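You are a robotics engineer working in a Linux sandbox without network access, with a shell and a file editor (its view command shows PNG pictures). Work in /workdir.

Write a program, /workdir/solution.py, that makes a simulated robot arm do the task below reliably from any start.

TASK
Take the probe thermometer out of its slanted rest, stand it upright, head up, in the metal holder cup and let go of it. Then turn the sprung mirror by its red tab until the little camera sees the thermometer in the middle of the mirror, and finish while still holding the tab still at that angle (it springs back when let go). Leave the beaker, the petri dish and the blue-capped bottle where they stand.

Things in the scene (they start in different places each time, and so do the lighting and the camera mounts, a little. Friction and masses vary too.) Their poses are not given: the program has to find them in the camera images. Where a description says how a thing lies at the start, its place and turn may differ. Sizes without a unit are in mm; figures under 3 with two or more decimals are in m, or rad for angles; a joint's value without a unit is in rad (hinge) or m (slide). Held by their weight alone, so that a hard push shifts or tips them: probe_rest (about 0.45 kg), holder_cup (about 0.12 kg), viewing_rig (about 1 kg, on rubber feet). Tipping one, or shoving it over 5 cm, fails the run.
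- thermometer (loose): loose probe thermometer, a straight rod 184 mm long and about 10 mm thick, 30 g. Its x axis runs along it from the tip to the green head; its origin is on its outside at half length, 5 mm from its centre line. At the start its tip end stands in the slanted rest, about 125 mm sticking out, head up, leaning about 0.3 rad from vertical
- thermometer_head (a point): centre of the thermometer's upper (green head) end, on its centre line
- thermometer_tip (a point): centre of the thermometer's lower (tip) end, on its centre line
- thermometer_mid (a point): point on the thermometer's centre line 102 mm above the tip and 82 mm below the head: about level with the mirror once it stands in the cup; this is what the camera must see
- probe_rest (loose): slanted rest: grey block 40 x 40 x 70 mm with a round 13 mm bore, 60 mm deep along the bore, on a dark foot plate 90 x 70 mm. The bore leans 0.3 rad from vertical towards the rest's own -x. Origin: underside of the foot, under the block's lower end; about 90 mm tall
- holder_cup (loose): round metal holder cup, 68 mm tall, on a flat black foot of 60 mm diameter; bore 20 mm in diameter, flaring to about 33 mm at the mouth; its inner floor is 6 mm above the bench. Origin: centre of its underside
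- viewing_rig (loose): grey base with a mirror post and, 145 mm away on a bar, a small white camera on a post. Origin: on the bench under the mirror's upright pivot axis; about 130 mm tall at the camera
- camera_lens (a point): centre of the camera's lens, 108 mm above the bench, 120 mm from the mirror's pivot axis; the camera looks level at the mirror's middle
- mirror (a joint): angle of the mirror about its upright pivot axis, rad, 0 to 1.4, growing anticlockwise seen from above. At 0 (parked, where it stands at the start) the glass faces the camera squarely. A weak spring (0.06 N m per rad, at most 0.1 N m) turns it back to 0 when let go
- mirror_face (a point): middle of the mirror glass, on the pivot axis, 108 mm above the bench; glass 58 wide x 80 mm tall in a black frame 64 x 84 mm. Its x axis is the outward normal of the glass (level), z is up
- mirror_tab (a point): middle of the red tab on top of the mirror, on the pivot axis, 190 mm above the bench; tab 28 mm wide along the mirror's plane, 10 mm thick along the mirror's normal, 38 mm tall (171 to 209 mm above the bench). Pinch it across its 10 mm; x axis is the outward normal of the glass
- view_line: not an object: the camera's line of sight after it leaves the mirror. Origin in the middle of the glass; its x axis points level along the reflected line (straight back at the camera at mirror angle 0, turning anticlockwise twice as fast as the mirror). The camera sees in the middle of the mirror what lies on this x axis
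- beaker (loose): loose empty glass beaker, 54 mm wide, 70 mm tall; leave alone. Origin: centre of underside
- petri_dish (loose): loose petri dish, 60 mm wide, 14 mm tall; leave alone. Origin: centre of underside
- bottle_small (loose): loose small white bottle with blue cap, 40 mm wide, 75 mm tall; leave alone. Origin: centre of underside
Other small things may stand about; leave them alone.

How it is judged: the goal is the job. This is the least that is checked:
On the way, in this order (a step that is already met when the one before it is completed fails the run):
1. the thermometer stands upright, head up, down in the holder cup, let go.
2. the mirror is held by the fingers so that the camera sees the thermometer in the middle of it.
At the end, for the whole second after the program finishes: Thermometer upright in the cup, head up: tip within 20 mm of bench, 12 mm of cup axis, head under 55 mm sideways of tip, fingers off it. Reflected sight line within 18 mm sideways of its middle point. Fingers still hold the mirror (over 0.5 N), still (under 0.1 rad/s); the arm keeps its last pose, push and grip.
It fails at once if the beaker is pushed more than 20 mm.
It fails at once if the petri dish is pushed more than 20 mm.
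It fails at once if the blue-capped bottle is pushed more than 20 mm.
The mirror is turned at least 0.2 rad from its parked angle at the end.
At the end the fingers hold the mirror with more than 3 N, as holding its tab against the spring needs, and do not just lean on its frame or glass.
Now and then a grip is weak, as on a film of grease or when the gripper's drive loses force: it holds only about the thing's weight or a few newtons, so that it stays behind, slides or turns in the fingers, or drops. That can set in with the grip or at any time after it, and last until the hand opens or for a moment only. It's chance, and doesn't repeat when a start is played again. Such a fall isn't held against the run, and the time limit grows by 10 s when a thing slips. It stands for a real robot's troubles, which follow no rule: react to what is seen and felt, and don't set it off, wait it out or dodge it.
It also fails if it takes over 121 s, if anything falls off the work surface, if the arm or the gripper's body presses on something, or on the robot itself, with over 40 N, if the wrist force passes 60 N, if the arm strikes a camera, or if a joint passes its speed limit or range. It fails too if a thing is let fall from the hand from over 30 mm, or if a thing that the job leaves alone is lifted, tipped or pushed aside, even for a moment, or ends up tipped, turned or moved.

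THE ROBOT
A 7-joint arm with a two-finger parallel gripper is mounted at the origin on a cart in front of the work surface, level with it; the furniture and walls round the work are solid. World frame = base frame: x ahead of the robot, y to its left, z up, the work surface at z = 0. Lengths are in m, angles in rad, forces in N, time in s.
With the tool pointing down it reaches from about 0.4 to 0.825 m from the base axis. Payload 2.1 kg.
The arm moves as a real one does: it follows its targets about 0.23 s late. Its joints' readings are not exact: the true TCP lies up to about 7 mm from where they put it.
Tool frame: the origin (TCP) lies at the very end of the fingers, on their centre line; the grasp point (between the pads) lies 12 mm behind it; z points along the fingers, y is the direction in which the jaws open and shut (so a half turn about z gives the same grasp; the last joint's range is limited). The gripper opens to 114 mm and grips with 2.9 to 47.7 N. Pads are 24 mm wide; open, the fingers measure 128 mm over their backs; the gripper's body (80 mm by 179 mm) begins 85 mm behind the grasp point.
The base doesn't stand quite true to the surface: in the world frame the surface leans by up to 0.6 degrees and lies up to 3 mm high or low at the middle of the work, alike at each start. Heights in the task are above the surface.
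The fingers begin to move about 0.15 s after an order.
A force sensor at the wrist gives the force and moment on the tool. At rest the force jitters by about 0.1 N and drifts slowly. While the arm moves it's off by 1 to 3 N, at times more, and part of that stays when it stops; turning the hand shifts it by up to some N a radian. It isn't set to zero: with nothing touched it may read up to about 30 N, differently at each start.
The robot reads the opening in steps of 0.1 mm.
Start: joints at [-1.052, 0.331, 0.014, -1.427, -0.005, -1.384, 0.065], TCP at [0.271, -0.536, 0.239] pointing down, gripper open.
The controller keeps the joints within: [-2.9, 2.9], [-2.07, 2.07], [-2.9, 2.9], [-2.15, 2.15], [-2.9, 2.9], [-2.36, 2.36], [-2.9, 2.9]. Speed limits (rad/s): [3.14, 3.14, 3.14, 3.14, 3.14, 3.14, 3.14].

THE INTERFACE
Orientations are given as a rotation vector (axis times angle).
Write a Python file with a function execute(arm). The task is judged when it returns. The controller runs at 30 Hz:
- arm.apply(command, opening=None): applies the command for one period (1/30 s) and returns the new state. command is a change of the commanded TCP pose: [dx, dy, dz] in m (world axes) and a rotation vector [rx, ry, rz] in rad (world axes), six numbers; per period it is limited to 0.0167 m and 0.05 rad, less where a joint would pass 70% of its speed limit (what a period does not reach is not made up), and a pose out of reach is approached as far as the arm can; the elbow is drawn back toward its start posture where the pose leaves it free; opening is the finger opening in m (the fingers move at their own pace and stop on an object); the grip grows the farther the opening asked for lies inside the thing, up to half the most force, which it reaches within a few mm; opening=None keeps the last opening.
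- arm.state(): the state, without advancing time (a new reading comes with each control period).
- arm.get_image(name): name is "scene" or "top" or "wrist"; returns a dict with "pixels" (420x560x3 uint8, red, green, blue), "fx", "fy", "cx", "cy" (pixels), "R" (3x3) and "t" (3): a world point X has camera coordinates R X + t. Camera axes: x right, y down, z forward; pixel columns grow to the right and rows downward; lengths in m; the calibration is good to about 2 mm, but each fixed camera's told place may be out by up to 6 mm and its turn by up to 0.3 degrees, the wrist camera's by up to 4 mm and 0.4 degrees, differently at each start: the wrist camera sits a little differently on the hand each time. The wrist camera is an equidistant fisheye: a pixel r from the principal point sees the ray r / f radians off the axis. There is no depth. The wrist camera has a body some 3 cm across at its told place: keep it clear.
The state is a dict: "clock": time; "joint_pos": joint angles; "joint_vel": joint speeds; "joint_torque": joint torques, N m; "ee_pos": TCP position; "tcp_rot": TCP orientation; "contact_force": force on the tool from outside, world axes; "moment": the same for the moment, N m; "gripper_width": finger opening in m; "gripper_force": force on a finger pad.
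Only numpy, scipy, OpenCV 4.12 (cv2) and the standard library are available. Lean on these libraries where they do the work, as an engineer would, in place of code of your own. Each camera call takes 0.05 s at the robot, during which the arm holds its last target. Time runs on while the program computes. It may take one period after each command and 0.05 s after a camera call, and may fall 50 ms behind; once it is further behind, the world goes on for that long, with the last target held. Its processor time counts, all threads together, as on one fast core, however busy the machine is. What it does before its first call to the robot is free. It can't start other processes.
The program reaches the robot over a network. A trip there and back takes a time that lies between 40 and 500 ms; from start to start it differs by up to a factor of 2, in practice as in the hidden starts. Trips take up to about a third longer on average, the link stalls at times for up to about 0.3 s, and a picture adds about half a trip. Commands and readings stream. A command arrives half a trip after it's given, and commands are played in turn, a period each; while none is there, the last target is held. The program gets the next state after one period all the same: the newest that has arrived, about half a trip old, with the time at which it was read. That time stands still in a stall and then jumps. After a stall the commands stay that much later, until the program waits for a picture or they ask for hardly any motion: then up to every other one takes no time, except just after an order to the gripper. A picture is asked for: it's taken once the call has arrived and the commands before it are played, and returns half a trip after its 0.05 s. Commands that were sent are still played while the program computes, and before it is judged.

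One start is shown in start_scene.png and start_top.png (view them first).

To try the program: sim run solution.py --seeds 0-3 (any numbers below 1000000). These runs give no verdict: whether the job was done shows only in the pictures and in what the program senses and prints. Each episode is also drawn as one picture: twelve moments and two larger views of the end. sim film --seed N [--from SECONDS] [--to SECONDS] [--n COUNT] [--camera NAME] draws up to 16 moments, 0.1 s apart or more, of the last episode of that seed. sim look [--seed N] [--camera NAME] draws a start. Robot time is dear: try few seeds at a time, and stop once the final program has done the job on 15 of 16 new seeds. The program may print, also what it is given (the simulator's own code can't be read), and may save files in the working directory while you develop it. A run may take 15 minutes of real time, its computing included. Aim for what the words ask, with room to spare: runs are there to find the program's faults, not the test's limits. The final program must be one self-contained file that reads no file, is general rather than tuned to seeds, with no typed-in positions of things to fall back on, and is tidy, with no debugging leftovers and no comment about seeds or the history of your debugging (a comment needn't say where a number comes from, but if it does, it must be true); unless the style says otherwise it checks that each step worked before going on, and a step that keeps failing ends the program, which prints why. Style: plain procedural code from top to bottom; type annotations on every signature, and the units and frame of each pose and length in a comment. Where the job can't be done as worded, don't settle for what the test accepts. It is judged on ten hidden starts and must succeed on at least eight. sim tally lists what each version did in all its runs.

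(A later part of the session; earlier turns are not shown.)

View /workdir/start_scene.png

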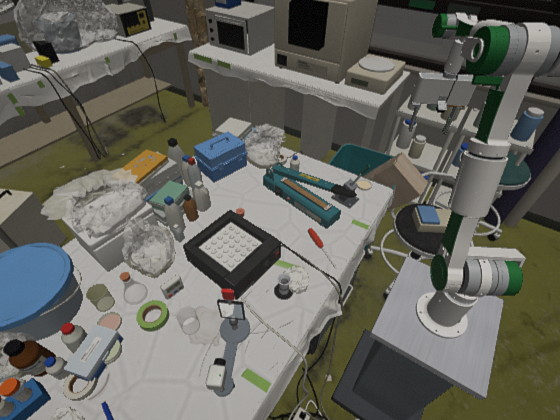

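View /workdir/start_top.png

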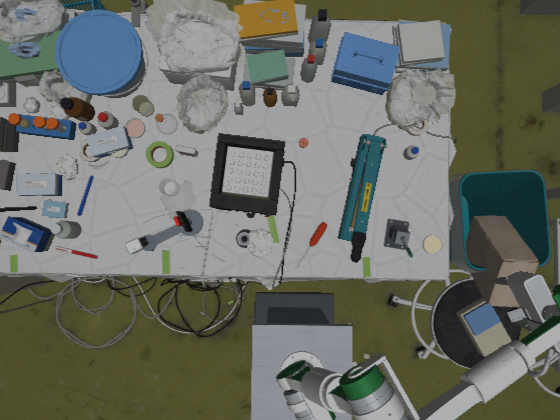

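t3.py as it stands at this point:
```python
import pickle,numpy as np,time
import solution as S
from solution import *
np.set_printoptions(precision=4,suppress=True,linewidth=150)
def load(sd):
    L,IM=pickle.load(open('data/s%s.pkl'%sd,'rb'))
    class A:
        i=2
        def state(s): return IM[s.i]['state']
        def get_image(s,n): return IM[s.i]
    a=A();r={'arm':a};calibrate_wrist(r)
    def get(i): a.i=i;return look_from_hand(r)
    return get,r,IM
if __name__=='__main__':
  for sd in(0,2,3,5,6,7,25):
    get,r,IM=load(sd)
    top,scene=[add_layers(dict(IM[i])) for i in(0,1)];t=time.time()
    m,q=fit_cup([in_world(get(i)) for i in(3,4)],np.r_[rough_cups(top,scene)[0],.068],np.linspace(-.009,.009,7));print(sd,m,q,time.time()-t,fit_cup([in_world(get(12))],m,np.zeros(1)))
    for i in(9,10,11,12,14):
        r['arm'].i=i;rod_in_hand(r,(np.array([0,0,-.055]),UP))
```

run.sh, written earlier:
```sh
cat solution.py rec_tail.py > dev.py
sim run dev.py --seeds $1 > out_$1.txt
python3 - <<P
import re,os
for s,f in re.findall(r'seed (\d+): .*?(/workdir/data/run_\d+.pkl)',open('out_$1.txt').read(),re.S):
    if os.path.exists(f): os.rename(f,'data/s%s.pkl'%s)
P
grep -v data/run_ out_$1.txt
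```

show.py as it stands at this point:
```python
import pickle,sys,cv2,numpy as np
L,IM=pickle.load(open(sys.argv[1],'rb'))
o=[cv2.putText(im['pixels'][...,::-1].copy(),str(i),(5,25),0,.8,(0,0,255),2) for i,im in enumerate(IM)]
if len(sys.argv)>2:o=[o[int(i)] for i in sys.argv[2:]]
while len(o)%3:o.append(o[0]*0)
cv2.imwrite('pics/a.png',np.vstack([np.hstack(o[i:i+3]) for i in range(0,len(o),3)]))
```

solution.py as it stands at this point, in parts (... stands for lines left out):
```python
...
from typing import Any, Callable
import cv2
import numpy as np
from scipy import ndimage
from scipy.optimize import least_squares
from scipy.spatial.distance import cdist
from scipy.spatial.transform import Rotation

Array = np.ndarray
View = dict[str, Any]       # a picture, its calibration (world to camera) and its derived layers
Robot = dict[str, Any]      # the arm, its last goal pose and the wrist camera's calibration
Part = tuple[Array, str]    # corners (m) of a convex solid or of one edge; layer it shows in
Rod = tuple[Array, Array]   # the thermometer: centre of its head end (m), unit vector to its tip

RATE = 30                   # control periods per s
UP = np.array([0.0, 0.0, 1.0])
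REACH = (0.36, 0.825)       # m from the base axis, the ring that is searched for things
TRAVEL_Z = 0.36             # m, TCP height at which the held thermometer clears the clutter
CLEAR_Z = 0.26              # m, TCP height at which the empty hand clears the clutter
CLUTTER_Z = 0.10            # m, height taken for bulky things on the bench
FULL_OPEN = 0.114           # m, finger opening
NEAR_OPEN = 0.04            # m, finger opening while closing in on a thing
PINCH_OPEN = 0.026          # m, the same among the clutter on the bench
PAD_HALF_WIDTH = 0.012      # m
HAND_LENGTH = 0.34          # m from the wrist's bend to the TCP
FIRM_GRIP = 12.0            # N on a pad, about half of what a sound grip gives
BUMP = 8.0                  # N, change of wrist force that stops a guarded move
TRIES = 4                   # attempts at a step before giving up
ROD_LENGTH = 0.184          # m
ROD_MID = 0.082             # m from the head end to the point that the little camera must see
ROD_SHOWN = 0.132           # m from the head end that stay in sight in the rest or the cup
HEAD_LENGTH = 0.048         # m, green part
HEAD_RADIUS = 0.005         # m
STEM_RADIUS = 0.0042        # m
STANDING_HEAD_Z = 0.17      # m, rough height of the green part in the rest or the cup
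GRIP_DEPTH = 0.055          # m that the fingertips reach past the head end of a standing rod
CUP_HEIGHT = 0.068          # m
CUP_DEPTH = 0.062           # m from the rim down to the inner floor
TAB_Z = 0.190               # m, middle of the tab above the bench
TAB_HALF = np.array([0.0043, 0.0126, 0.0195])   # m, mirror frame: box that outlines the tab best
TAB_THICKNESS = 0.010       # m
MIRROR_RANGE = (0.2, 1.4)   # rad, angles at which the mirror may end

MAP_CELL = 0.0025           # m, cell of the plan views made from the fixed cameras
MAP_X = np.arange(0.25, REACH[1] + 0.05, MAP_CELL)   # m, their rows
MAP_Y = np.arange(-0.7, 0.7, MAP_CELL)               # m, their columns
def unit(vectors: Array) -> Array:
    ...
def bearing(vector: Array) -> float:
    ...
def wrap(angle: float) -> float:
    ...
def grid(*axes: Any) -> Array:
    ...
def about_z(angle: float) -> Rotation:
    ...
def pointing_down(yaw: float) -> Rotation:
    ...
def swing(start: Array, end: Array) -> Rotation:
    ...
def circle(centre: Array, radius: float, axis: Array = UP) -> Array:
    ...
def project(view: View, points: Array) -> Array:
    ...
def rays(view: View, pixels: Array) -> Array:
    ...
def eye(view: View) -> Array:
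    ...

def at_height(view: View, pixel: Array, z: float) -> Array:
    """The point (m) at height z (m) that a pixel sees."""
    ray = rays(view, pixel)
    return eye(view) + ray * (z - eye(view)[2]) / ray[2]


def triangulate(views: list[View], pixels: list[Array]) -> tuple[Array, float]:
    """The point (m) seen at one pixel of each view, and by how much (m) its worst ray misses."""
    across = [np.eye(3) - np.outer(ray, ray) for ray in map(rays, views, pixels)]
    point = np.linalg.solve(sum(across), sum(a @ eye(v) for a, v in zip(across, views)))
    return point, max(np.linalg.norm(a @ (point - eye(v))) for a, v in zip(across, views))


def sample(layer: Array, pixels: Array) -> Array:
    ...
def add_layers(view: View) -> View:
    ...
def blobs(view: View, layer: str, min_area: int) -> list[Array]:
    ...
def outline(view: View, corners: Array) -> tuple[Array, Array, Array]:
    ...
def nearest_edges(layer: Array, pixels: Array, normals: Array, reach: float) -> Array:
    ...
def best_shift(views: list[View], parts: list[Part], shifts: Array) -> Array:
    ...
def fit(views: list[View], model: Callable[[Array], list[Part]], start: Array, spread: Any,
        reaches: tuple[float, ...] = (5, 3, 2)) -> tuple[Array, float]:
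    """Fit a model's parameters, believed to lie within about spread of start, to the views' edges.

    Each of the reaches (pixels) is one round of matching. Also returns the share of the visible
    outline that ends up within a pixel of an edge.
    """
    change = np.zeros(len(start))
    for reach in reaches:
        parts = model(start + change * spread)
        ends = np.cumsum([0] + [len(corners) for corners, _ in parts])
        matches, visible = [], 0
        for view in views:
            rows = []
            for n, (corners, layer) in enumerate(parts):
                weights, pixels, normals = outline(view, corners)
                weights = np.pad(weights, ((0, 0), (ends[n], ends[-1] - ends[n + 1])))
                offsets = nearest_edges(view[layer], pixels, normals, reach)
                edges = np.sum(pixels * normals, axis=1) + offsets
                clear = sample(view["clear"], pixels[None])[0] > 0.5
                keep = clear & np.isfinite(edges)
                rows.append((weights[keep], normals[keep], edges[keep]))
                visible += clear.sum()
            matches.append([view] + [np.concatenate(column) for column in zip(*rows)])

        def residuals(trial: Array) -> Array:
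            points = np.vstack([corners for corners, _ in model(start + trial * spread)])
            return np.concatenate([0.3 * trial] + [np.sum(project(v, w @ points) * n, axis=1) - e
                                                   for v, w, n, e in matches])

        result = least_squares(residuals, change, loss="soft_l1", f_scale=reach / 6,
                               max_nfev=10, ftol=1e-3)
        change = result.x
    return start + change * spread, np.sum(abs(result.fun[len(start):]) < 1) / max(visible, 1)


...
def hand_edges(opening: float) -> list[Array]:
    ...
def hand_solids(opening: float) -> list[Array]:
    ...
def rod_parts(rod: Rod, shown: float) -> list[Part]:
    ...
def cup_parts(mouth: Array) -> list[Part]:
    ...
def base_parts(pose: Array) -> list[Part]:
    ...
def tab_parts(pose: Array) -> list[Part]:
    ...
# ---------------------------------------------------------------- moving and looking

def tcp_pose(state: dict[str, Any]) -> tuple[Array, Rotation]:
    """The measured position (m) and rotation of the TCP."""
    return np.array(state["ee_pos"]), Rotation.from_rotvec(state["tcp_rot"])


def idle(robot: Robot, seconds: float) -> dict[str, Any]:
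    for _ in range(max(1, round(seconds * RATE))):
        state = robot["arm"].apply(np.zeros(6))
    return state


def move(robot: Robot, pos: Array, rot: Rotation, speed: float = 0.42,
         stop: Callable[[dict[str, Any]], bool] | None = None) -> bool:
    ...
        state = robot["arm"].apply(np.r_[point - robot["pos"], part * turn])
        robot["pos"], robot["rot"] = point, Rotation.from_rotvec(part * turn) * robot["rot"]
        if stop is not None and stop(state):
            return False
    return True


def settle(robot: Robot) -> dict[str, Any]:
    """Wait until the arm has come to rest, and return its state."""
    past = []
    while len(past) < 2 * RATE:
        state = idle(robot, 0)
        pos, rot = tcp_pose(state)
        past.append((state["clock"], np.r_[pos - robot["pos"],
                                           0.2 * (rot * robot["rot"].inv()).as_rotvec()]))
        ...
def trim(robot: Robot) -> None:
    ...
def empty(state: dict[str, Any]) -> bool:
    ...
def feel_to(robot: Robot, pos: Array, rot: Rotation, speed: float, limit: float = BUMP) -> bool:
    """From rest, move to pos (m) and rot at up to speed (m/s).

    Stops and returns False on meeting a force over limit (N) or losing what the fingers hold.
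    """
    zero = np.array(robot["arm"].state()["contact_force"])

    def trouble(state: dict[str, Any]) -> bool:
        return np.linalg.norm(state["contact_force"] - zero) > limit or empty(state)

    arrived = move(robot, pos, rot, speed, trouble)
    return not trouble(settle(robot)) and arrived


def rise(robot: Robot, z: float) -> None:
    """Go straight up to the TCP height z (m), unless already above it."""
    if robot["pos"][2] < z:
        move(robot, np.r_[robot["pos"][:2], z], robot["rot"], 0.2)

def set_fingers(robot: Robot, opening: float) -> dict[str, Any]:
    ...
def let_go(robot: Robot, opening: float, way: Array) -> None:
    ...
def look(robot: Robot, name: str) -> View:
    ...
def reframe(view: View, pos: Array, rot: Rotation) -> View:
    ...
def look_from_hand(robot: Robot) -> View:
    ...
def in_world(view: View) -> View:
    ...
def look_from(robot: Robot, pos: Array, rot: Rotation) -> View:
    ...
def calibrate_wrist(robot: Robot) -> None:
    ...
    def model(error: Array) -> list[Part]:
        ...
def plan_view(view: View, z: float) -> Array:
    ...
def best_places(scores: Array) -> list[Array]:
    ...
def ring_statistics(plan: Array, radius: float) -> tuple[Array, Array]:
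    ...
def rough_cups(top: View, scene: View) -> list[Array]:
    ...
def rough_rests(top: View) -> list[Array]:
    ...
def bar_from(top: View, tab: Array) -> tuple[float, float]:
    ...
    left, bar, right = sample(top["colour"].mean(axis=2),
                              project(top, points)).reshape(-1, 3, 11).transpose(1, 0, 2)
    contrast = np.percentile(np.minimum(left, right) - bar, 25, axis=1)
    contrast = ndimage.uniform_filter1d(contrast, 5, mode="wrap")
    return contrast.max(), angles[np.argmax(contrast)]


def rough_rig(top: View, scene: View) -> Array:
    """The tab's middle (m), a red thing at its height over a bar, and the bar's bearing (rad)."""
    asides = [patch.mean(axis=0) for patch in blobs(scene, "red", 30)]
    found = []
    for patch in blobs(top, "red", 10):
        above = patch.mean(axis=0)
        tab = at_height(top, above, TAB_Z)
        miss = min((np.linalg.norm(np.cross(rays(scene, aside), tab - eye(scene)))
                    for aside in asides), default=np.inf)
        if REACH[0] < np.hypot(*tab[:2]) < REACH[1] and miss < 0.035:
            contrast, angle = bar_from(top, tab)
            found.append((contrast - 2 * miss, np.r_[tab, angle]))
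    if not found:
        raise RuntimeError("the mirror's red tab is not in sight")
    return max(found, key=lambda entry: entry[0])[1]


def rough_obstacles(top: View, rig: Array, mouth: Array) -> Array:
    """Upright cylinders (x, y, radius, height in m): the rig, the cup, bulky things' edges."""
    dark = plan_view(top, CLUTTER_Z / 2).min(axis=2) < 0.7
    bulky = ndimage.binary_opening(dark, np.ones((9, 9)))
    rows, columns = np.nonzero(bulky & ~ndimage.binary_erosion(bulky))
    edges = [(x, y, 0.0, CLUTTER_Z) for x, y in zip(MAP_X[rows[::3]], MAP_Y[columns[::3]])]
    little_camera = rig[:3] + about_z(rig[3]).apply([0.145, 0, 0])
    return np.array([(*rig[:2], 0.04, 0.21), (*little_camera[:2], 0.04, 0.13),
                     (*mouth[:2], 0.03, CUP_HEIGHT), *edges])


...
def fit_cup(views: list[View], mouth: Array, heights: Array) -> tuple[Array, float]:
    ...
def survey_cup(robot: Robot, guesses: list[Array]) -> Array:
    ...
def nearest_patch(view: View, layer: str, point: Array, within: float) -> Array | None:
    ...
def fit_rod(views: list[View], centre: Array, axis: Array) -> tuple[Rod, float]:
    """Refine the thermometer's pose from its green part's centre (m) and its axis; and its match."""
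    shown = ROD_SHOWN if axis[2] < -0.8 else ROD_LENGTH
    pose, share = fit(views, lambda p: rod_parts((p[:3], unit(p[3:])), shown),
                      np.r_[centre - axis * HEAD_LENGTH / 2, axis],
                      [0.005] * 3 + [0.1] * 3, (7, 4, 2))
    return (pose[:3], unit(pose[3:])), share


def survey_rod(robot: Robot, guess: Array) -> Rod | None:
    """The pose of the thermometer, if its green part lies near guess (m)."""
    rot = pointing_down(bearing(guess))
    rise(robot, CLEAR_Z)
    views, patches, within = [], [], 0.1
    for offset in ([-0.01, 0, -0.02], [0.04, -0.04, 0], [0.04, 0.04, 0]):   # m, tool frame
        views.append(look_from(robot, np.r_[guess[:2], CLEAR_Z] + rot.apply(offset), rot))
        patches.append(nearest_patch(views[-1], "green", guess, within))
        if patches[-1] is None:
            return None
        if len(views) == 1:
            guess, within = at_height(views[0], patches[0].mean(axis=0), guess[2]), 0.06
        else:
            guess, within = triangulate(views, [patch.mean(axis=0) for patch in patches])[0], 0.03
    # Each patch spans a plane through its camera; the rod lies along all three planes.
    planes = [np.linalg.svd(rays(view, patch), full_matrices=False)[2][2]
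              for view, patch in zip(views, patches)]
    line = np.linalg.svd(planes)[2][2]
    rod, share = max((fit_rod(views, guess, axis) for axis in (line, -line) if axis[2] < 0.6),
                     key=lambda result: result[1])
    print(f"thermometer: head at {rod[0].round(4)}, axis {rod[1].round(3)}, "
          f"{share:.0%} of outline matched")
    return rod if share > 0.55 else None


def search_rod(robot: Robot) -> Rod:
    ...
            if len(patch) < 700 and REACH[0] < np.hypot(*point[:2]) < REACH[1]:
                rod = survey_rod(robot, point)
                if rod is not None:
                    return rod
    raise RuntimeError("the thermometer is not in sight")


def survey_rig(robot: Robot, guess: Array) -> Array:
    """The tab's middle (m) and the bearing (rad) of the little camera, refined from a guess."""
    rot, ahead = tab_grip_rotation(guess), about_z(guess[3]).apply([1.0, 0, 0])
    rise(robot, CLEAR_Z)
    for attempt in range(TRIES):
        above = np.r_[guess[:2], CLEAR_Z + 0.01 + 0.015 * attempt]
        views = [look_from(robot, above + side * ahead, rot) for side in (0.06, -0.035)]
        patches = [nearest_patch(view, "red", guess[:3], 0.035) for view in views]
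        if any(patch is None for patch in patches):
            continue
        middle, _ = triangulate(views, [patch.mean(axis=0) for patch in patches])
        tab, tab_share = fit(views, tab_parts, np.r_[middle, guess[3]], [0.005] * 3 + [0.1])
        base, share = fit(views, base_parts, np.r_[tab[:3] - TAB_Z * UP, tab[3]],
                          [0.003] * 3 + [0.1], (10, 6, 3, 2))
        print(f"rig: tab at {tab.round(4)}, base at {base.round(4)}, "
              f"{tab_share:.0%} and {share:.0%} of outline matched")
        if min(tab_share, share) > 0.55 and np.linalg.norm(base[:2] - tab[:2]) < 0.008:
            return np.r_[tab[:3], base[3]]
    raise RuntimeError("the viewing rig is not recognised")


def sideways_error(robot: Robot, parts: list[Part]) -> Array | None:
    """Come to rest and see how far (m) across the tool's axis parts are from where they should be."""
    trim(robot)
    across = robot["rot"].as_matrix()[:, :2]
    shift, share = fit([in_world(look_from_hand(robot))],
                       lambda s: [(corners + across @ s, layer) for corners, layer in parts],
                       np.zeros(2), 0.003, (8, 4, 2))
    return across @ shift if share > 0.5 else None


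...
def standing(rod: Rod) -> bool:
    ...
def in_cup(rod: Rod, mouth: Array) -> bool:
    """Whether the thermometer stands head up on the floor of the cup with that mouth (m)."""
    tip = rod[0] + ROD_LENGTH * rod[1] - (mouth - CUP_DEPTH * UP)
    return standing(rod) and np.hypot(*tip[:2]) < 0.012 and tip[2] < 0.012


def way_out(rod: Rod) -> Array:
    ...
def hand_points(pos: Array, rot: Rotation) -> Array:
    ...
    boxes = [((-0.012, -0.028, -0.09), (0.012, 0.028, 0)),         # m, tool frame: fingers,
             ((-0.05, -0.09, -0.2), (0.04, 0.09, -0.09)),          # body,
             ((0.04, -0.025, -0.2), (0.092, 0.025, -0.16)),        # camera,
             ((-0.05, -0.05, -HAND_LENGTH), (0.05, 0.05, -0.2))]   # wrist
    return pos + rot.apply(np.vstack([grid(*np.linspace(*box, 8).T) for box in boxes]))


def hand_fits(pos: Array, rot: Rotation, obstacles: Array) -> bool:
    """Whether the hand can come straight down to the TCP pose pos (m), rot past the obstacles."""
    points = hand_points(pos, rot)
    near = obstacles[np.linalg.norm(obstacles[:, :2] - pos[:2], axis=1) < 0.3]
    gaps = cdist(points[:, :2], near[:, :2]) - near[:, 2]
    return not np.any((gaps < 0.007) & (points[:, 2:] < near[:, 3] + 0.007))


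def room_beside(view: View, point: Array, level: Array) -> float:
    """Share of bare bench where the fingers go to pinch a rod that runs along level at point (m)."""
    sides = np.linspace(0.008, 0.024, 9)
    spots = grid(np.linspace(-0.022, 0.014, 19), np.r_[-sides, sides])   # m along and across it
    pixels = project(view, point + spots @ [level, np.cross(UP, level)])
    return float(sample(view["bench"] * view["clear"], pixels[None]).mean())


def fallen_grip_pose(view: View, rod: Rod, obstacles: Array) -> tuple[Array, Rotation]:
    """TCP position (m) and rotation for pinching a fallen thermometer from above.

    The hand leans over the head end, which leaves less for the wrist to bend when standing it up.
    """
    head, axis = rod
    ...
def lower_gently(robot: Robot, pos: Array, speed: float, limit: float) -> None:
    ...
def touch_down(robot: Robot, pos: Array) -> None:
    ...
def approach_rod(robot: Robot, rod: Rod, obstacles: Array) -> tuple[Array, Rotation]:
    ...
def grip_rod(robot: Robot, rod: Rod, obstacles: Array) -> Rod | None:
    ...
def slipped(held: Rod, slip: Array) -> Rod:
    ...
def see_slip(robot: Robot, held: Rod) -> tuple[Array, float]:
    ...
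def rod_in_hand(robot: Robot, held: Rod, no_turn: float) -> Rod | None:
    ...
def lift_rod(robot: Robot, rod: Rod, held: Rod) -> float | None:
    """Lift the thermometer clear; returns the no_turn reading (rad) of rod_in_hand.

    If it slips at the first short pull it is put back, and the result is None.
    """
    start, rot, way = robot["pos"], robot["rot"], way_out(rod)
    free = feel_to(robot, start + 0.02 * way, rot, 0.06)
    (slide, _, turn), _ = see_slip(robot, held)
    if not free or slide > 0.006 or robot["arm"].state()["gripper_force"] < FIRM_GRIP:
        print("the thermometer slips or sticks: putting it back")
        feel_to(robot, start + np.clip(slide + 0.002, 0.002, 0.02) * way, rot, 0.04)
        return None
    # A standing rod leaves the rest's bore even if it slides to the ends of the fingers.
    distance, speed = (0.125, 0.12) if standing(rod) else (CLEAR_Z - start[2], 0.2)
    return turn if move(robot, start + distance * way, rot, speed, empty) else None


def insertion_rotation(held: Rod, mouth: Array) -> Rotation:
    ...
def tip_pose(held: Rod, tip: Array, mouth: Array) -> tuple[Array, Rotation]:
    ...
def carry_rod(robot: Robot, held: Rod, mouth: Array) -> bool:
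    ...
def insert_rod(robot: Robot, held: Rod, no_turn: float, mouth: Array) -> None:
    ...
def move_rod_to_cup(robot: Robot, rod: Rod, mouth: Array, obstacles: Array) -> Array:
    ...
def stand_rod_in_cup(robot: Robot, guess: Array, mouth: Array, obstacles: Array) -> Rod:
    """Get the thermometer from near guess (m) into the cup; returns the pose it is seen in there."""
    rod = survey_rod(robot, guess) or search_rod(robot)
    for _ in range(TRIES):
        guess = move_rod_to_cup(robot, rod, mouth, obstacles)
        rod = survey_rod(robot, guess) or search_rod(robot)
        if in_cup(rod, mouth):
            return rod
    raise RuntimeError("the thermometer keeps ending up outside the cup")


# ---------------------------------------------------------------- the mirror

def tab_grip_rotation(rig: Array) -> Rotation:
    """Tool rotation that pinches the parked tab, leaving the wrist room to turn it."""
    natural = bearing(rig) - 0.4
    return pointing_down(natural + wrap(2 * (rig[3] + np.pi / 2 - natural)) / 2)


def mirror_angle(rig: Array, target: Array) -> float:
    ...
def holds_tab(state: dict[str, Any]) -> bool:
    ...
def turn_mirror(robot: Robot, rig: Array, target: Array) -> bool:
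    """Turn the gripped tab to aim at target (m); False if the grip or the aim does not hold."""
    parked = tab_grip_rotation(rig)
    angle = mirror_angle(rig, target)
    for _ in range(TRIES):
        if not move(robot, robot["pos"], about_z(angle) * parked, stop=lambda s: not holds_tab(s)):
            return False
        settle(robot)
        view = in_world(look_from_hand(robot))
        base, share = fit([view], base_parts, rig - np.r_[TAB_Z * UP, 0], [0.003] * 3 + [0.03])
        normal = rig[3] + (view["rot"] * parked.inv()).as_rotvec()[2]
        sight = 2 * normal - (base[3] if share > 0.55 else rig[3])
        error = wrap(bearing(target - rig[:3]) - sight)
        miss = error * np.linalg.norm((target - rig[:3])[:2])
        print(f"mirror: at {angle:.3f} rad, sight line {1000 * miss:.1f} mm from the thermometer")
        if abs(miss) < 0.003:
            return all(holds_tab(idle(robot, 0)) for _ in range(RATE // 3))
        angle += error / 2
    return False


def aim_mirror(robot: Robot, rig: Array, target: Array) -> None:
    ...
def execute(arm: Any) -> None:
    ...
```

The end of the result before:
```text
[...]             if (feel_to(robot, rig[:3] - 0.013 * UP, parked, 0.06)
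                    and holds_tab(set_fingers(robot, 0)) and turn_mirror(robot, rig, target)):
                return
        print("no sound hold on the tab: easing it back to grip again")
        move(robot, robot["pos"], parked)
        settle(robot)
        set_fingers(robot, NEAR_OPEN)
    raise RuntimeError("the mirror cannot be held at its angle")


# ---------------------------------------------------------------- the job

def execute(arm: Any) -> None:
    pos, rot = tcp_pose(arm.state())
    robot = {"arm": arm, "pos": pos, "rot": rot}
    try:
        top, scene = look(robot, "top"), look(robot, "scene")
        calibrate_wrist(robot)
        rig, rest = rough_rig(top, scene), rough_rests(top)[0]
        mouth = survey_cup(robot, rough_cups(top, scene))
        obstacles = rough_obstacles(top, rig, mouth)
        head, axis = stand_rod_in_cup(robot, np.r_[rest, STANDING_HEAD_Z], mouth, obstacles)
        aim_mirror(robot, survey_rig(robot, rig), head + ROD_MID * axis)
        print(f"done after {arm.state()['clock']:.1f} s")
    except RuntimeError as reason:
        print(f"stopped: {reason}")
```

```bash
cd /workdir; python3 - <<'E'
import re
s=open('solution.py').read()
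def rep(a,b):
    global s
    assert s.count(a)==1,(a,s.count(a));s=s.replace(a,b)
rep('''    arrived = move(robot, pos, rot, speed, trouble)
    return''','''    arrived = move(robot, pos, rot, speed, trouble)
    if not arrived:   # the goal runs ahead of the arm, so take it back to where the arm is
        move(robot, tcp_pose(robot["arm"].state())[0], robot["rot"])
    return''')
rep('''    return standing(rod) and np.hypot(*tip[:2]) < 0.012 and tip[2] < 0.012''','''    off_axis = np.hypot(*tip[:2])
    print(f"tip: {1000 * off_axis:.1f} mm from the cup's axis, {1000 * tip[2]:.1f} mm over its floor")
    return standing(rod) and off_axis < 0.012 and tip[2] < 0.012'''.replace("mm over its floor","mm off its floor"))
rep("abs(miss) < 0.003","abs(miss) < 0.004")
rep('''-> dict[str, Any]:
    for _ in range(max(1,''','''-> dict[str, Any]:
    """Hold the goal for that long, and for one period at least; returns the newest state."""
    for _ in range(max(1,''')
rep('''-> tuple[Array, float]:
    """The point (m) seen at one pixel of each view, and by how much (m) its worst ray misses."""''','''-> Array:
    """The point (m) seen at one pixel of each view."""''')
rep('''    point = np.linalg.solve(sum(across), sum(a @ eye(v) for a, v in zip(across, views)))
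    return point, max(np.linalg.norm(a @ (point - eye(v))) for a, v in zip(across, views))''','''    return np.linalg.solve(sum(across), sum(a @ eye(v) for a, v in zip(across, views)))''')
rep("for patch in patches])[0], 0.03","for patch in patches]), 0.03")
rep("middle, _ = triangulate","middle = triangulate")
rep("unit vector to its tip\n","unit vector to its tip\nRig = np.ndarray            # the rig: its tab's middle (m), bearing (rad) of its camera from there\nObstacles = np.ndarray      # upright cylinders on the bench, one per row: x, y, radius, height (m)\n")
s=s.replace("rig: Array","rig: Rig").replace("obstacles: Array","obstacles: Obstacles")
rep("def rough_rig(top: View, scene: View) -> Array:","def rough_rig(top: View, scene: View) -> Rig:")
rep("def survey_rig(robot: Robot, guess: Array) -> Array:","def survey_rig(robot: Robot, guess: Rig) -> Rig:")
rep('''mouth: Array) -> Array:
    """Upright cylinders (x, y, radius, height in m): the rig, the cup, bulky things' edges."""''','''mouth: Array) -> Obstacles:
    """The rig, the cup with that mouth (m), and the edges of all bulky dark things."""''')
rep("Refine the thermometer's pose from its green part's centre (m) and its axis; and its match.","The thermometer's pose, from its green part's rough centre (m) and axis; and its match.")
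rep("Come to rest and see how far (m) across the tool's axis parts are from where they should be.","Come to rest and see how far (m) the parts lie off their place, across the tool's axis.")
rep("Share of bare bench where the fingers go to pinch a rod that runs along level at point (m).","Share of bare bench where the fingers go to pinch, at point (m), a rod lying along level.")
rep("returns the pose it is seen in there.","returns its pose as seen there.")
rep('''            abs(''','''            abs(''') if False else None
rep('''    (slide, _, turn), _ = see_slip''','''    (slide, _, turn), _ = see_slip''')
rep("# m, mirror frame: box that outlines the tab best","# m, mirror's axes: half sizes of its outline")
open('solution.py','w').write(s)
E
awk 'length>100{print FNR": "length}' solution.py; sim run solution.py --seeds 100-107 | tee f1.txt | grep -v "wrist camera\|drawn\|printed"
```

```text
691: 101
seed 100: ran (71.49 s, 0.47 s of it while the program computed)
  peaks (forces smoothed over 0.04 s; joint_speed as a share of its limit): {'wrist_N': 7.13, 'joint_speed': 0.46}
    cup: mouth at [0.393  0.324  0.0699], 99% of outline matched
    thermometer: head at [ 0.4949 -0.2532  0.1927], axis [ 0.148 -0.321 -0.935], 86% of outline matched
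    in hand: slid 0.4 mm, turned 0.018 rad, 81% of outline matched
    in hand: slid 0.3 mm, turned 0.020 rad, 86% of outline matched
    thermometer: head at [0.3573 0.3344 0.1847], axis [ 0.232 -0.066 -0.97 ], 87% of outline matched
    tip: 7.3 mm from the cup's axis, -1.8 mm off its floor
    rig: tab at [0.6096 0.3692 0.1928 2.1659], base at [6.0950e-01 3.7070e-01 1.2000e-03 2.1653e+00], 91% and 84% of outline matched
    mirror: at 0.574 rad, sight line 1.7 mm from the thermometer
    done after 69.8 s
seed 101: ran (69.3 s, 0.52 s of it while the program computed)
  peaks (forces smoothed over 0.04 s; joint_speed as a share of its limit): {'wrist_N': 6.35, 'joint_speed': 0.33}
    cup: mouth at [0.4539 0.3107 0.0696], 96% of outline matched
    thermometer: head at [ 0.5138 -0.3554  0.1916], axis [ 0.359 -0.023 -0.933], 88% of outline matched
    in hand: slid 1.7 mm, turned 0.006 rad, 89% of outline matched
    in hand: slid 1.5 mm, turned 0.025 rad, 97% of outline matched
    thermometer: head at [0.418  0.3124 0.1849], axis [ 0.238 -0.007 -0.971], 90% of outline matched
    tip: 8.0 mm from the cup's axis, -1.4 mm off its floor
    rig: tab at [0.5226 0.3925 0.1924 2.3698], base at [5.2260e-01 3.9400e-01 7.0000e-04 2.3632e+00], 92% and 89% of outline matched
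    mirror: at 0.769 rad, sight line 1.1 mm from the thermometer
    done after 67.7 s
seed 102: ran (63.78 s, 0.44 s of it while the program computed)
  peaks (forces smoothed over 0.04 s; joint_speed as a share of its limit): {'wrist_N': 7.56, 'joint_speed': 0.38}
    cup: mouth at [0.4497 0.3424 0.0707], 97% of outline matched
    thermometer: head at [ 0.512 -0.272  0.193], axis [ 0.274 -0.221 -0.936], 89% of outline matched
    in hand: slid 0.5 mm, turned 0.010 rad, 97% of outline matched
    in hand: slid 0.7 mm, turned 0.016 rad, 89% of outline matched
    thermometer: head at [0.4235 0.3165 0.1858], axis [ 0.171  0.167 -0.971], 89% of outline matched
    tip: 7.0 mm from the cup's axis, -1.6 mm off its floor
    rig: tab at [0.5543 0.4227 0.1927 2.1948], base at [5.5370e-01 4.2380e-01 2.0000e-03 2.1945e+00], 96% and 84% of outline matched
    mirror: at 0.809 rad, sight line 2.0 mm from the thermometer
    done after 62.2 s
seed 103: ran (63.62 s, 0.45 s of it while the program computed)
  peaks (forces smoothed over 0.04 s; joint_speed as a share of its limit): {'wrist_N': 6.42, 'joint_speed': 0.35}
    cup: mouth at [0.376  0.3322 0.0697], 86% of outline matched
    thermometer: head at [ 0.4191 -0.3747  0.1911], axis [ 0.364 -0.076 -0.928], 92% of outline matched
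    in hand: slid 1.3 mm, turned 0.002 rad, 81% of outline matched
    in hand: slid 1.3 mm, turned 0.003 rad, 81% of outline matched
    thermometer: head at [0.411  0.3339 0.1858], axis [-0.228 -0.005 -0.974], 84% of outline matched
    tip: 7.0 mm from the cup's axis, -1.1 mm off its floor
    rig: tab at [0.5139 0.4129 0.1928 2.3909], base at [5.1400e-01 4.1400e-01 1.7000e-03 2.3932e+00], 93% and 85% of outline matched
    mirror: at 0.665 rad, sight line 1.9 mm from the thermometer
    done after 62.1 s
seed 104: ran (63.33 s, 0.48 s of it while the program computed)
  peaks (forces smoothed over 0.04 s; joint_speed as a share of its limit): {'wrist_N': 7.16, 'joint_speed': 0.4}
    cup: mouth at [0.4277 0.2512 0.0706], 99% of outline matched
    thermometer: head at [ 0.4973 -0.3512  0.1919], axis [ 0.292 -0.203 -0.934], 87% of outline matched
    in hand: slid 0.4 mm, turned 0.000 rad, 95% of outline matched
    in hand: slid 0.4 mm, turned 0.021 rad, 97% of outline matched
    thermometer: head at [0.3923 0.2379 0.1846], axis [ 0.234  0.089 -0.968], 89% of outline matched
    tip: 8.2 mm from the cup's axis, -2.1 mm off its floor
    rig: tab at [0.5428 0.4288 0.1928 2.2988], base at [5.4300e-01 4.3020e-01 2.1000e-03 2.2917e+00], 94% and 85% of outline matched
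    mirror: at 0.900 rad, sight line 2.7 mm from the thermometer
    done after 61.8 s
seed 105: ran (65.07 s, 0.54 s of it while the program computed)
  peaks (forces smoothed over 0.04 s; joint_speed as a share of its limit): {'wrist_N': 6.28, 'joint_speed': 0.39}
    cup: mouth at [0.3681 0.2542 0.0692], 99% of outline matched
    thermometer: head at [ 0.5297 -0.2933  0.1927], axis [ 0.339 -0.112 -0.934], 92% of outline matched
    in hand: slid 1.1 mm, turned 0.011 rad, 74% of outline matched
    in hand: slid 1.2 mm, turned 0.028 rad, 71% of outline matched
    thermometer: head at [0.3441 0.2251 0.1848], axis [ 0.163  0.195 -0.967], 89% of outline matched
    tip: 9.1 mm from the cup's axis, -0.3 mm off its floor
    rig: tab at [0.5111 0.3754 0.1923 2.3808], base at [5.112e-01 3.765e-01 1.400e-03 2.390e+00], 96% and 90% of outline matched
    mirror: at 0.735 rad, sight line 1.5 mm from the thermometer
    done after 63.5 s
seed 106: ran (87.51 s, 0.48 s of it while the program computed)
  peaks (forces smoothed over 0.04 s; joint_speed as a share of its limit): {'wrist_N': 7.21, 'joint_speed': 0.41}
    cup: mouth at [0.4189 0.245  0.0693], 95% of outline matched
    thermometer: head at [ 0.5797 -0.2906  0.1922], axis [ 0.293 -0.22  -0.931], 91% of outline matched
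    poor grip: 0.0099 m, 7.5 N
    thermometer: head at [ 0.5799 -0.2906  0.1925], axis [ 0.292 -0.219 -0.931], 91% of outline matched
    tip: 614.7 mm from the cup's axis, 13.9 mm off its floor
    in hand: slid 0.6 mm, turned 0.006 rad, 89% of outline matched
    in hand: slid 0.2 mm, turned 0.001 rad, 86% of outline matched
    thermometer: head at [0.3964 0.2149 0.1847], axis [ 0.153  0.201 -0.968], 83% of outline matched
    tip: 8.9 mm from the cup's axis, -0.6 mm off its floor
    rig: tab at [0.5729 0.382  0.1929 2.0526], base at [5.7280e-01 3.8320e-01 1.4000e-03 2.0576e+00], 84% and 84% of outline matched
    mirror: at 0.914 rad, sight line 0.4 mm from the thermometer
    done after 85.9 s
seed 107: ran (67.38 s, 0.41 s of it while the program computed)
  peaks (forces smoothed over 0.04 s; joint_speed as a share of its limit): {'wrist_N': 5.61, 'joint_speed': 0.33}
    cup: mouth at [0.4204 0.1407 0.0684], 92% of outline matched
    thermometer: head at [ 0.3985 -0.3723  0.1913], axis [ 0.333 -0.139 -0.933], 92% of outline matched
    in hand: slid 1.5 mm, turned 0.003 rad, 86% of outline matched
    in hand: slid 1.2 mm, turned 0.015 rad, 94% of outline matched
    thermometer: head at [0.3938 0.1165 0.185 ], axis [ 0.177  0.16  -0.971], 92% of outline matched
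    tip: 7.9 mm from the cup's axis, -0.0 mm off its floor
    rig: tab at [0.4861 0.4123 0.1923 2.1379], base at [4.8600e-01 4.1370e-01 1.9000e-03 2.1332e+00], 95% and 85% of outline matched
    mirror: at 1.155 rad, sight line 1.4 mm from the thermometer
    done after 65.7 s
8 run
```

```bash
cd /workdir; sim run solution.py --seeds 108-115 | tee f2.txt | grep -v "wrist camera\|drawn\|printed\|rig:\|cup: "; python3 - <<'E'
import re,cv2,numpy as np
f=re.findall(r'picture: (\S+)',open('f1.txt').read()+open('f2.txt').read())
o=[]
for p in f:
    a=cv2.imread(p);o.append(np.hstack([cv2.resize(a[450+60:675,900+40:1200-60],(266,220)),cv2.resize(a[675+130:675+350,600+60:1200-110],(430,220))]))
o=[np.hstack(o[i:i+2]) for i in range(0,16,2)]
cv2.imwrite('pics/a.png',np.vstack(o))
E
sim tally solution.py
```

View /workdir/pics/a.png

```text
seed 108: ran (63.89 s, 0.53 s of it while the program computed)
  peaks (forces smoothed over 0.04 s; joint_speed as a share of its limit): {'wrist_N': 6.4, 'joint_speed': 0.4}
    thermometer: head at [ 0.5217 -0.2758  0.1917], axis [ 0.245 -0.271 -0.931], 93% of outline matched
    in hand: slid -0.4 mm, turned -0.003 rad, 97% of outline matched
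    in hand: slid -0.6 mm, turned 0.003 rad, 95% of outline matched
    thermometer: head at [0.409  0.3279 0.1863], axis [-0.177 -0.144 -0.974], 79% of outline matched
    tip: 7.1 mm from the cup's axis, -1.1 mm off its floor
    mirror: at 0.744 rad, sight line 0.9 mm from the thermometer
    done after 62.3 s
seed 109: ran (67.28 s, 0.42 s of it while the program computed)
  peaks (forces smoothed over 0.04 s; joint_speed as a share of its limit): {'wrist_N': 6.48, 'joint_speed': 0.39}
    thermometer: head at [ 0.5118 -0.3074  0.1917], axis [ 0.264 -0.256 -0.93 ], 90% of outline matched
    in hand: slid -0.1 mm, turned 0.005 rad, 71% of outline matched
    in hand: slid -0.2 mm, turned 0.006 rad, 66% of outline matched
    thermometer: head at [0.4125 0.3375 0.1856], axis [-0.138 -0.189 -0.972], 86% of outline matched
    tip: 6.6 mm from the cup's axis, -0.7 mm off its floor
    mirror: at 0.571 rad, sight line 1.3 mm from the thermometer
    done after 65.5 s
seed 110: ran (64.05 s, 0.46 s of it while the program computed)
  peaks (forces smoothed over 0.04 s; joint_speed as a share of its limit): {'wrist_N': 6.72, 'joint_speed': 0.3}
    thermometer: head at [ 0.4833 -0.3285  0.1913], axis [ 0.364 -0.065 -0.929], 93% of outline matched
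    in hand: slid 1.3 mm, turned -0.002 rad, 100% of outline matched
    in hand: slid 1.0 mm, turned 0.008 rad, 100% of outline matched
    thermometer: head at [0.4529 0.323  0.1862], axis [-0.207  0.114 -0.972], 86% of outline matched
    tip: 7.8 mm from the cup's axis, -1.5 mm off its floor
    mirror: at 0.876 rad, sight line 1.3 mm from the thermometer
    done after 62.5 s
seed 111: ran (67.95 s, 0.45 s of it while the program computed)
  peaks (forces smoothed over 0.04 s; joint_speed as a share of its limit): {'wrist_N': 6.04, 'joint_speed': 0.37}
    thermometer: head at [ 0.4688 -0.2822  0.1927], axis [ 0.31  -0.174 -0.935], 88% of outline matched
    in hand: slid 0.3 mm, turned 0.005 rad, 83% of outline matched
    in hand: slid 0.7 mm, turned 0.018 rad, 86% of outline matched
    thermometer: head at [0.3208 0.2185 0.1842], axis [ 0.243  0.092 -0.966], 86% of outline matched
    tip: 9.6 mm from the cup's axis, -0.7 mm off its floor
    no sound hold on the tab: easing it back to grip again
    mirror: at 0.771 rad, sight line 0.9 mm from the thermometer
    done after 66.3 s
seed 112: ran (69.7 s, 0.47 s of it while the program computed)
  peaks (forces smoothed over 0.04 s; joint_speed as a share of its limit): {'wrist_N': 6.51, 'joint_speed': 0.42}
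    thermometer: head at [ 0.5453 -0.3477  0.191 ], axis [ 0.308 -0.209 -0.928], 92% of outline matched
    in hand: slid 0.2 mm, turned -0.009 rad, 83% of outline matched
    in hand: slid 0.1 mm, turned -0.003 rad, 78% of outline matched
    thermometer: head at [0.4858 0.2972 0.1853], axis [-0.233 -0.035 -0.972], 86% of outline matched
    tip: 7.5 mm from the cup's axis, -1.0 mm off its floor
    mirror: at 0.601 rad, sight line 1.6 mm from the thermometer
    done after 68.0 s
seed 113: ran (68.78 s, 0.54 s of it while the program computed)
  peaks (forces smoothed over 0.04 s; joint_speed as a share of its limit): {'wrist_N': 1.33, 'joint_speed': 0.29}
    thermometer: head at [ 0.382  -0.288   0.1919], axis [ 0.351 -0.096 -0.931], 92% of outline matched
    in hand: slid 1.7 mm, turned 0.008 rad, 95% of outline matched
    in hand: slid 1.8 mm, turned 0.017 rad, 95% of outline matched
    thermometer: head at [0.4145 0.2942 0.1851], axis [-0.135  0.204 -0.97 ], 90% of outline matched
    tip: 8.4 mm from the cup's axis, -0.7 mm off its floor
    no sound hold on the tab: easing it back to grip again
    no sound hold on the tab: easing it back to grip again
    no sound hold on the tab: easing it back to grip again
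    no sound hold on the tab: easing it back to grip again
    stopped: the mirror cannot be held at its angle
seed 114: ran (61.54 s, 0.46 s of it while the program computed)
  peaks (forces smoothed over 0.04 s; joint_speed as a share of its limit): {'wrist_N': 6.41, 'joint_speed': 0.41}
    thermometer: head at [ 0.3908 -0.3188  0.1916], axis [ 0.374  0.012 -0.927], 92% of outline matched
    in hand: slid 1.7 mm, turned -0.003 rad, 92% of outline matched
    in hand: slid 1.4 mm, turned 0.008 rad, 86% of outline matched
    thermometer: head at [0.4395 0.2681 0.1849], axis [-0.225 -0.078 -0.971], 87% of outline matched
    tip: 7.6 mm from the cup's axis, -0.9 mm off its floor
    mirror: at 1.011 rad, sight line 0.9 mm from the thermometer
    done after 60.1 s
seed 115: ran (63.38 s, 0.62 s of it while the program computed)
  peaks (forces smoothed over 0.04 s; joint_speed as a share of its limit): {'wrist_N': 6.43, 'joint_speed': 0.37}
    thermometer: head at [ 0.4257 -0.2768  0.1919], axis [ 0.34  -0.142 -0.93 ], 90% of outline matched
    in hand: slid 0.9 mm, turned -0.001 rad, 94% of outline matched
    in hand: slid 0.7 mm, turned 0.001 rad, 84% of outline matched
    thermometer: head at [0.4395 0.2501 0.1847], axis [-0.232 -0.014 -0.973], 82% of outline matched
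    tip: 7.2 mm from the cup's axis, -1.0 mm off its floor
    mirror: at 0.964 rad, sight line 1.0 mm from the thermometer
    done after 61.7 s
8 run
version 1, dump.py: 8 runs, on seeds 0-7; peak wrist force 0 N, highest fall 0 mm, largest shift of a thing to be left alone 0 mm
version 2, dump.py: 24 runs, on seeds 8-31; peak wrist force 0 N, highest fall 0 mm, largest shift of a thing to be left alone 0 mm
version 3, explore.py: 1 runs, on seeds 25; peak wrist force 2 N, highest fall 0 mm, largest shift of a thing to be left alone 0 mm
version 4, dev.py: 1 runs, on seeds 25; peak wrist force 8 N, highest fall 1 mm, largest shift of a thing to be left alone 1 mm
version 5, dev.py: 8 runs, on seeds 0-7; peak wrist force 31 N, highest fall 4 mm, largest shift of a thing to be left alone 2 mm
version 6, dev.py: 4 runs, on seeds 1,4,7,26; peak wrist force 8 N, highest fall 1 mm, largest shift of a thing to be left alone 1 mm
version 7, dev.py: 4 runs, on seeds 8-11; peak wrist force 61 N, highest fall 607 mm, largest shift of a thing to be left alone 2 mm
version 8, dev.py: 4 runs, on seeds 9,11,13-14; peak wrist force 60 N, highest fall 187 mm, largest shift of a thing to be left alone 2 mm
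version 9, dev.py: 4 runs, on seeds 9,14-16; peak wrist force 25 N, highest fall 587 mm, largest shift of a thing to be left alone 13 mm
version 10, dev.py: 1 runs, on seeds 1; peak wrist force 2 N, highest fall 53 mm, largest shift of a thing to be left alone 1 mm
version 11, dev.py: 1 runs, on seeds 9; peak wrist force 20 N, highest fall 157 mm, largest shift of a thing to be left alone 1 mm
version 12, solution.py as it stands: 16 runs, on seeds 100-115; peak wrist force 8 N, highest fall 2 mm, largest shift of a thing to be left alone 2 mm
```

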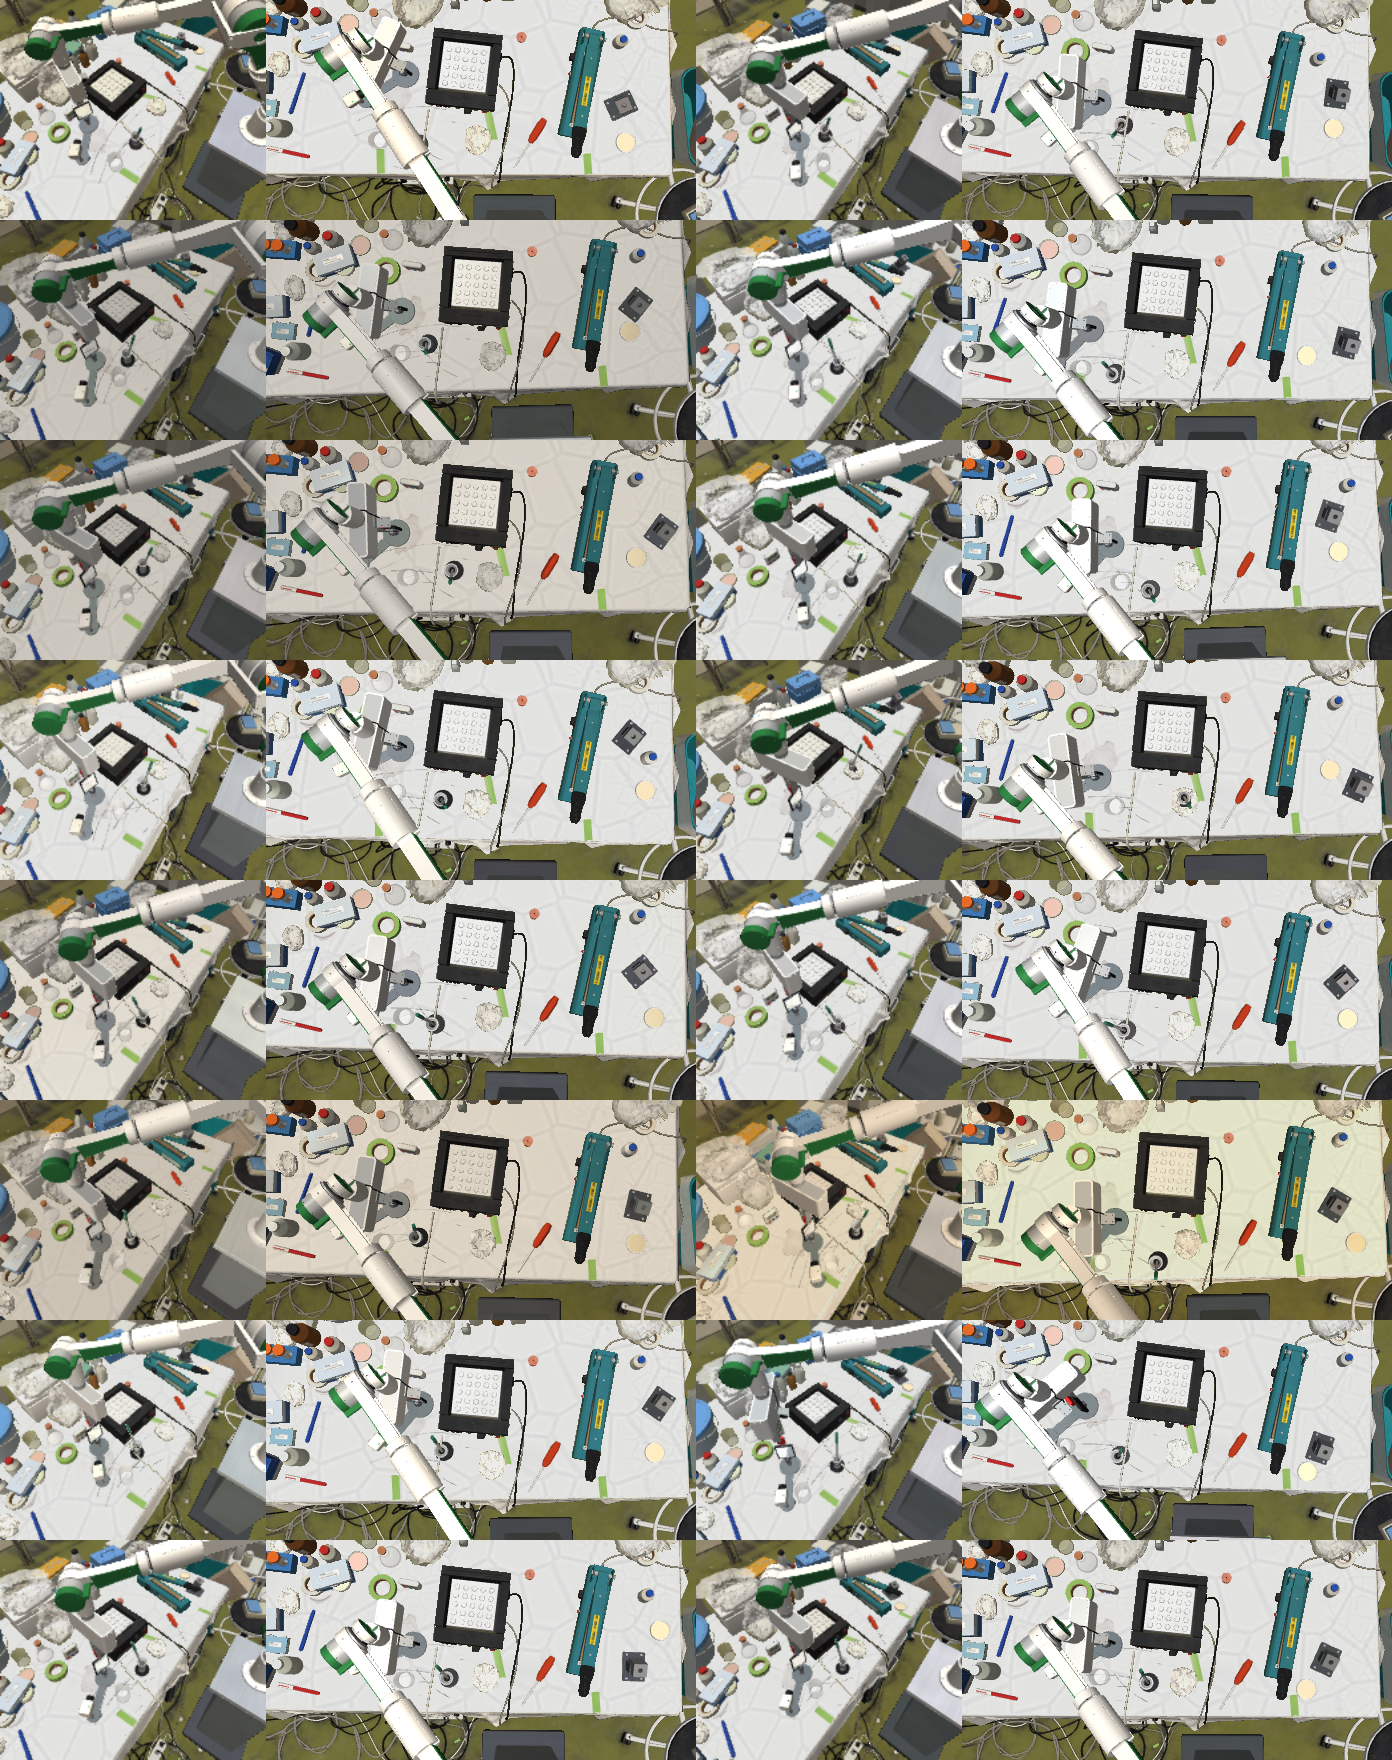

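```bash
cd /workdir; cp solution.py v12.py; grep -A14 "seed 11[13]: ran" f2.txt | grep rig; bash run.sh 113 | tail -9; cat > t10.py <<'E'
from t3 import *
import re
get,r,IM=load(113)
m=re.search(r'tab at \[(.*?)\], base at \[(.*?)\]',open('out_113.txt').read());rig=np.array(m[1].split(),float);rig[3]=float(m[2].split()[3])
o=[]
for i,im in enumerate(IM):
    s=im['state']
    if im['name']=='wrist' and s['ee_pos'][1]>.35 and len(o)<4:
        v=in_world(get(i));across=v['rot'].as_matrix()[:,:2]
        sh,q=fit([v],lambda s:[(c+across@s,l) for c,l in tab_parts(rig)],np.zeros(2),.003,(8,4,2));print(i,s['ee_pos'],s['gripper_width'],sh,q,fit([v],tab_parts,rig,[.003]*3+[.02]))
        px=cv2.resize(v['pixels'][...,::-1],None,fx=6,fy=6,interpolation=0);mk=cv2.resize(v['red'],None,fx=6,fy=6,interpolation=0).astype('u1')
        cv2.drawContours(px,cv2.findContours(mk,cv2.RETR_LIST,1)[0],-1,(0,255,0),1)
        P=outline(v,tab_parts(rig)[0][0]+across@sh)[1]
        for p in P: cv2.circle(px,tuple(((p+.5)*6).astype(int).tolist()),2,(255,255,0),-1)
        o.append(cv2.getRectSubPix(px,(400,560),tuple((P.mean(0)*6).tolist())))
cv2.imwrite('pics/a.png',np.hstack(o))
E
python3 t10.py
```

View /workdir/pics/a.png

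```text
    rig: tab at [0.4787 0.3634 0.1921 2.3834], base at [4.7880e-01 3.6440e-01 2.0000e-04 2.3829e+00], 95% and 83% of outline matched
    rig: tab at [0.5453 0.4398 0.1927 2.3274], base at [5.4480e-01 4.4110e-01 9.0000e-04 2.3282e+00], 93% and 89% of outline matched
    thermometer: head at [0.3584 0.3109 0.1849], axis [ 0.233  0.092 -0.968], 88% of outline matched
    tip: 8.4 mm from the cup's axis, -0.5 mm off its floor
    rig: tab at [0.5454 0.4399 0.193  2.3217], base at [5.4480e-01 4.4110e-01 1.3000e-03 2.3276e+00], 97% and 87% of outline matched
    no sound hold on the tab: easing it back to grip again
    no sound hold on the tab: easing it back to grip again
    mirror: at 0.720 rad, sight line 3.0 mm from the thermometer
    done after 71.7 s
seed 113 drawn, picture: /workdir/pics/film_77_113.png
1 run
wrist camera: off by [ 3.7 -0.8  0.1] mm, 93% of outline matched
4 [0.3681 0.3599 0.2621] 0.113574 [0.0005 0.0009] 1.0 (array([0.5469, 0.4393, 0.1926, 2.3407]), np.float64(0.8571428571428571))
12 [0.3705 0.3704 0.2602] 0.113574 [0.0002 0.0002] 0.8947368421052632 (array([0.5457, 0.4399, 0.1929, 2.3187]), np.float64(0.8947368421052632))
14 [0.5145 0.4878 0.2701] 0.113574 [-0. -0.] 0.9827586206896551 (array([0.5455, 0.4408, 0.1951, 2.3125]), np.float64(0.9827586206896551))
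15 [0.5788 0.4169 0.27  ] 0.113574 [0. 0.] 0.9642857142857143 (array([0.5464, 0.4401, 0.1961, 2.3227]), np.float64(0.9824561403508771))
```

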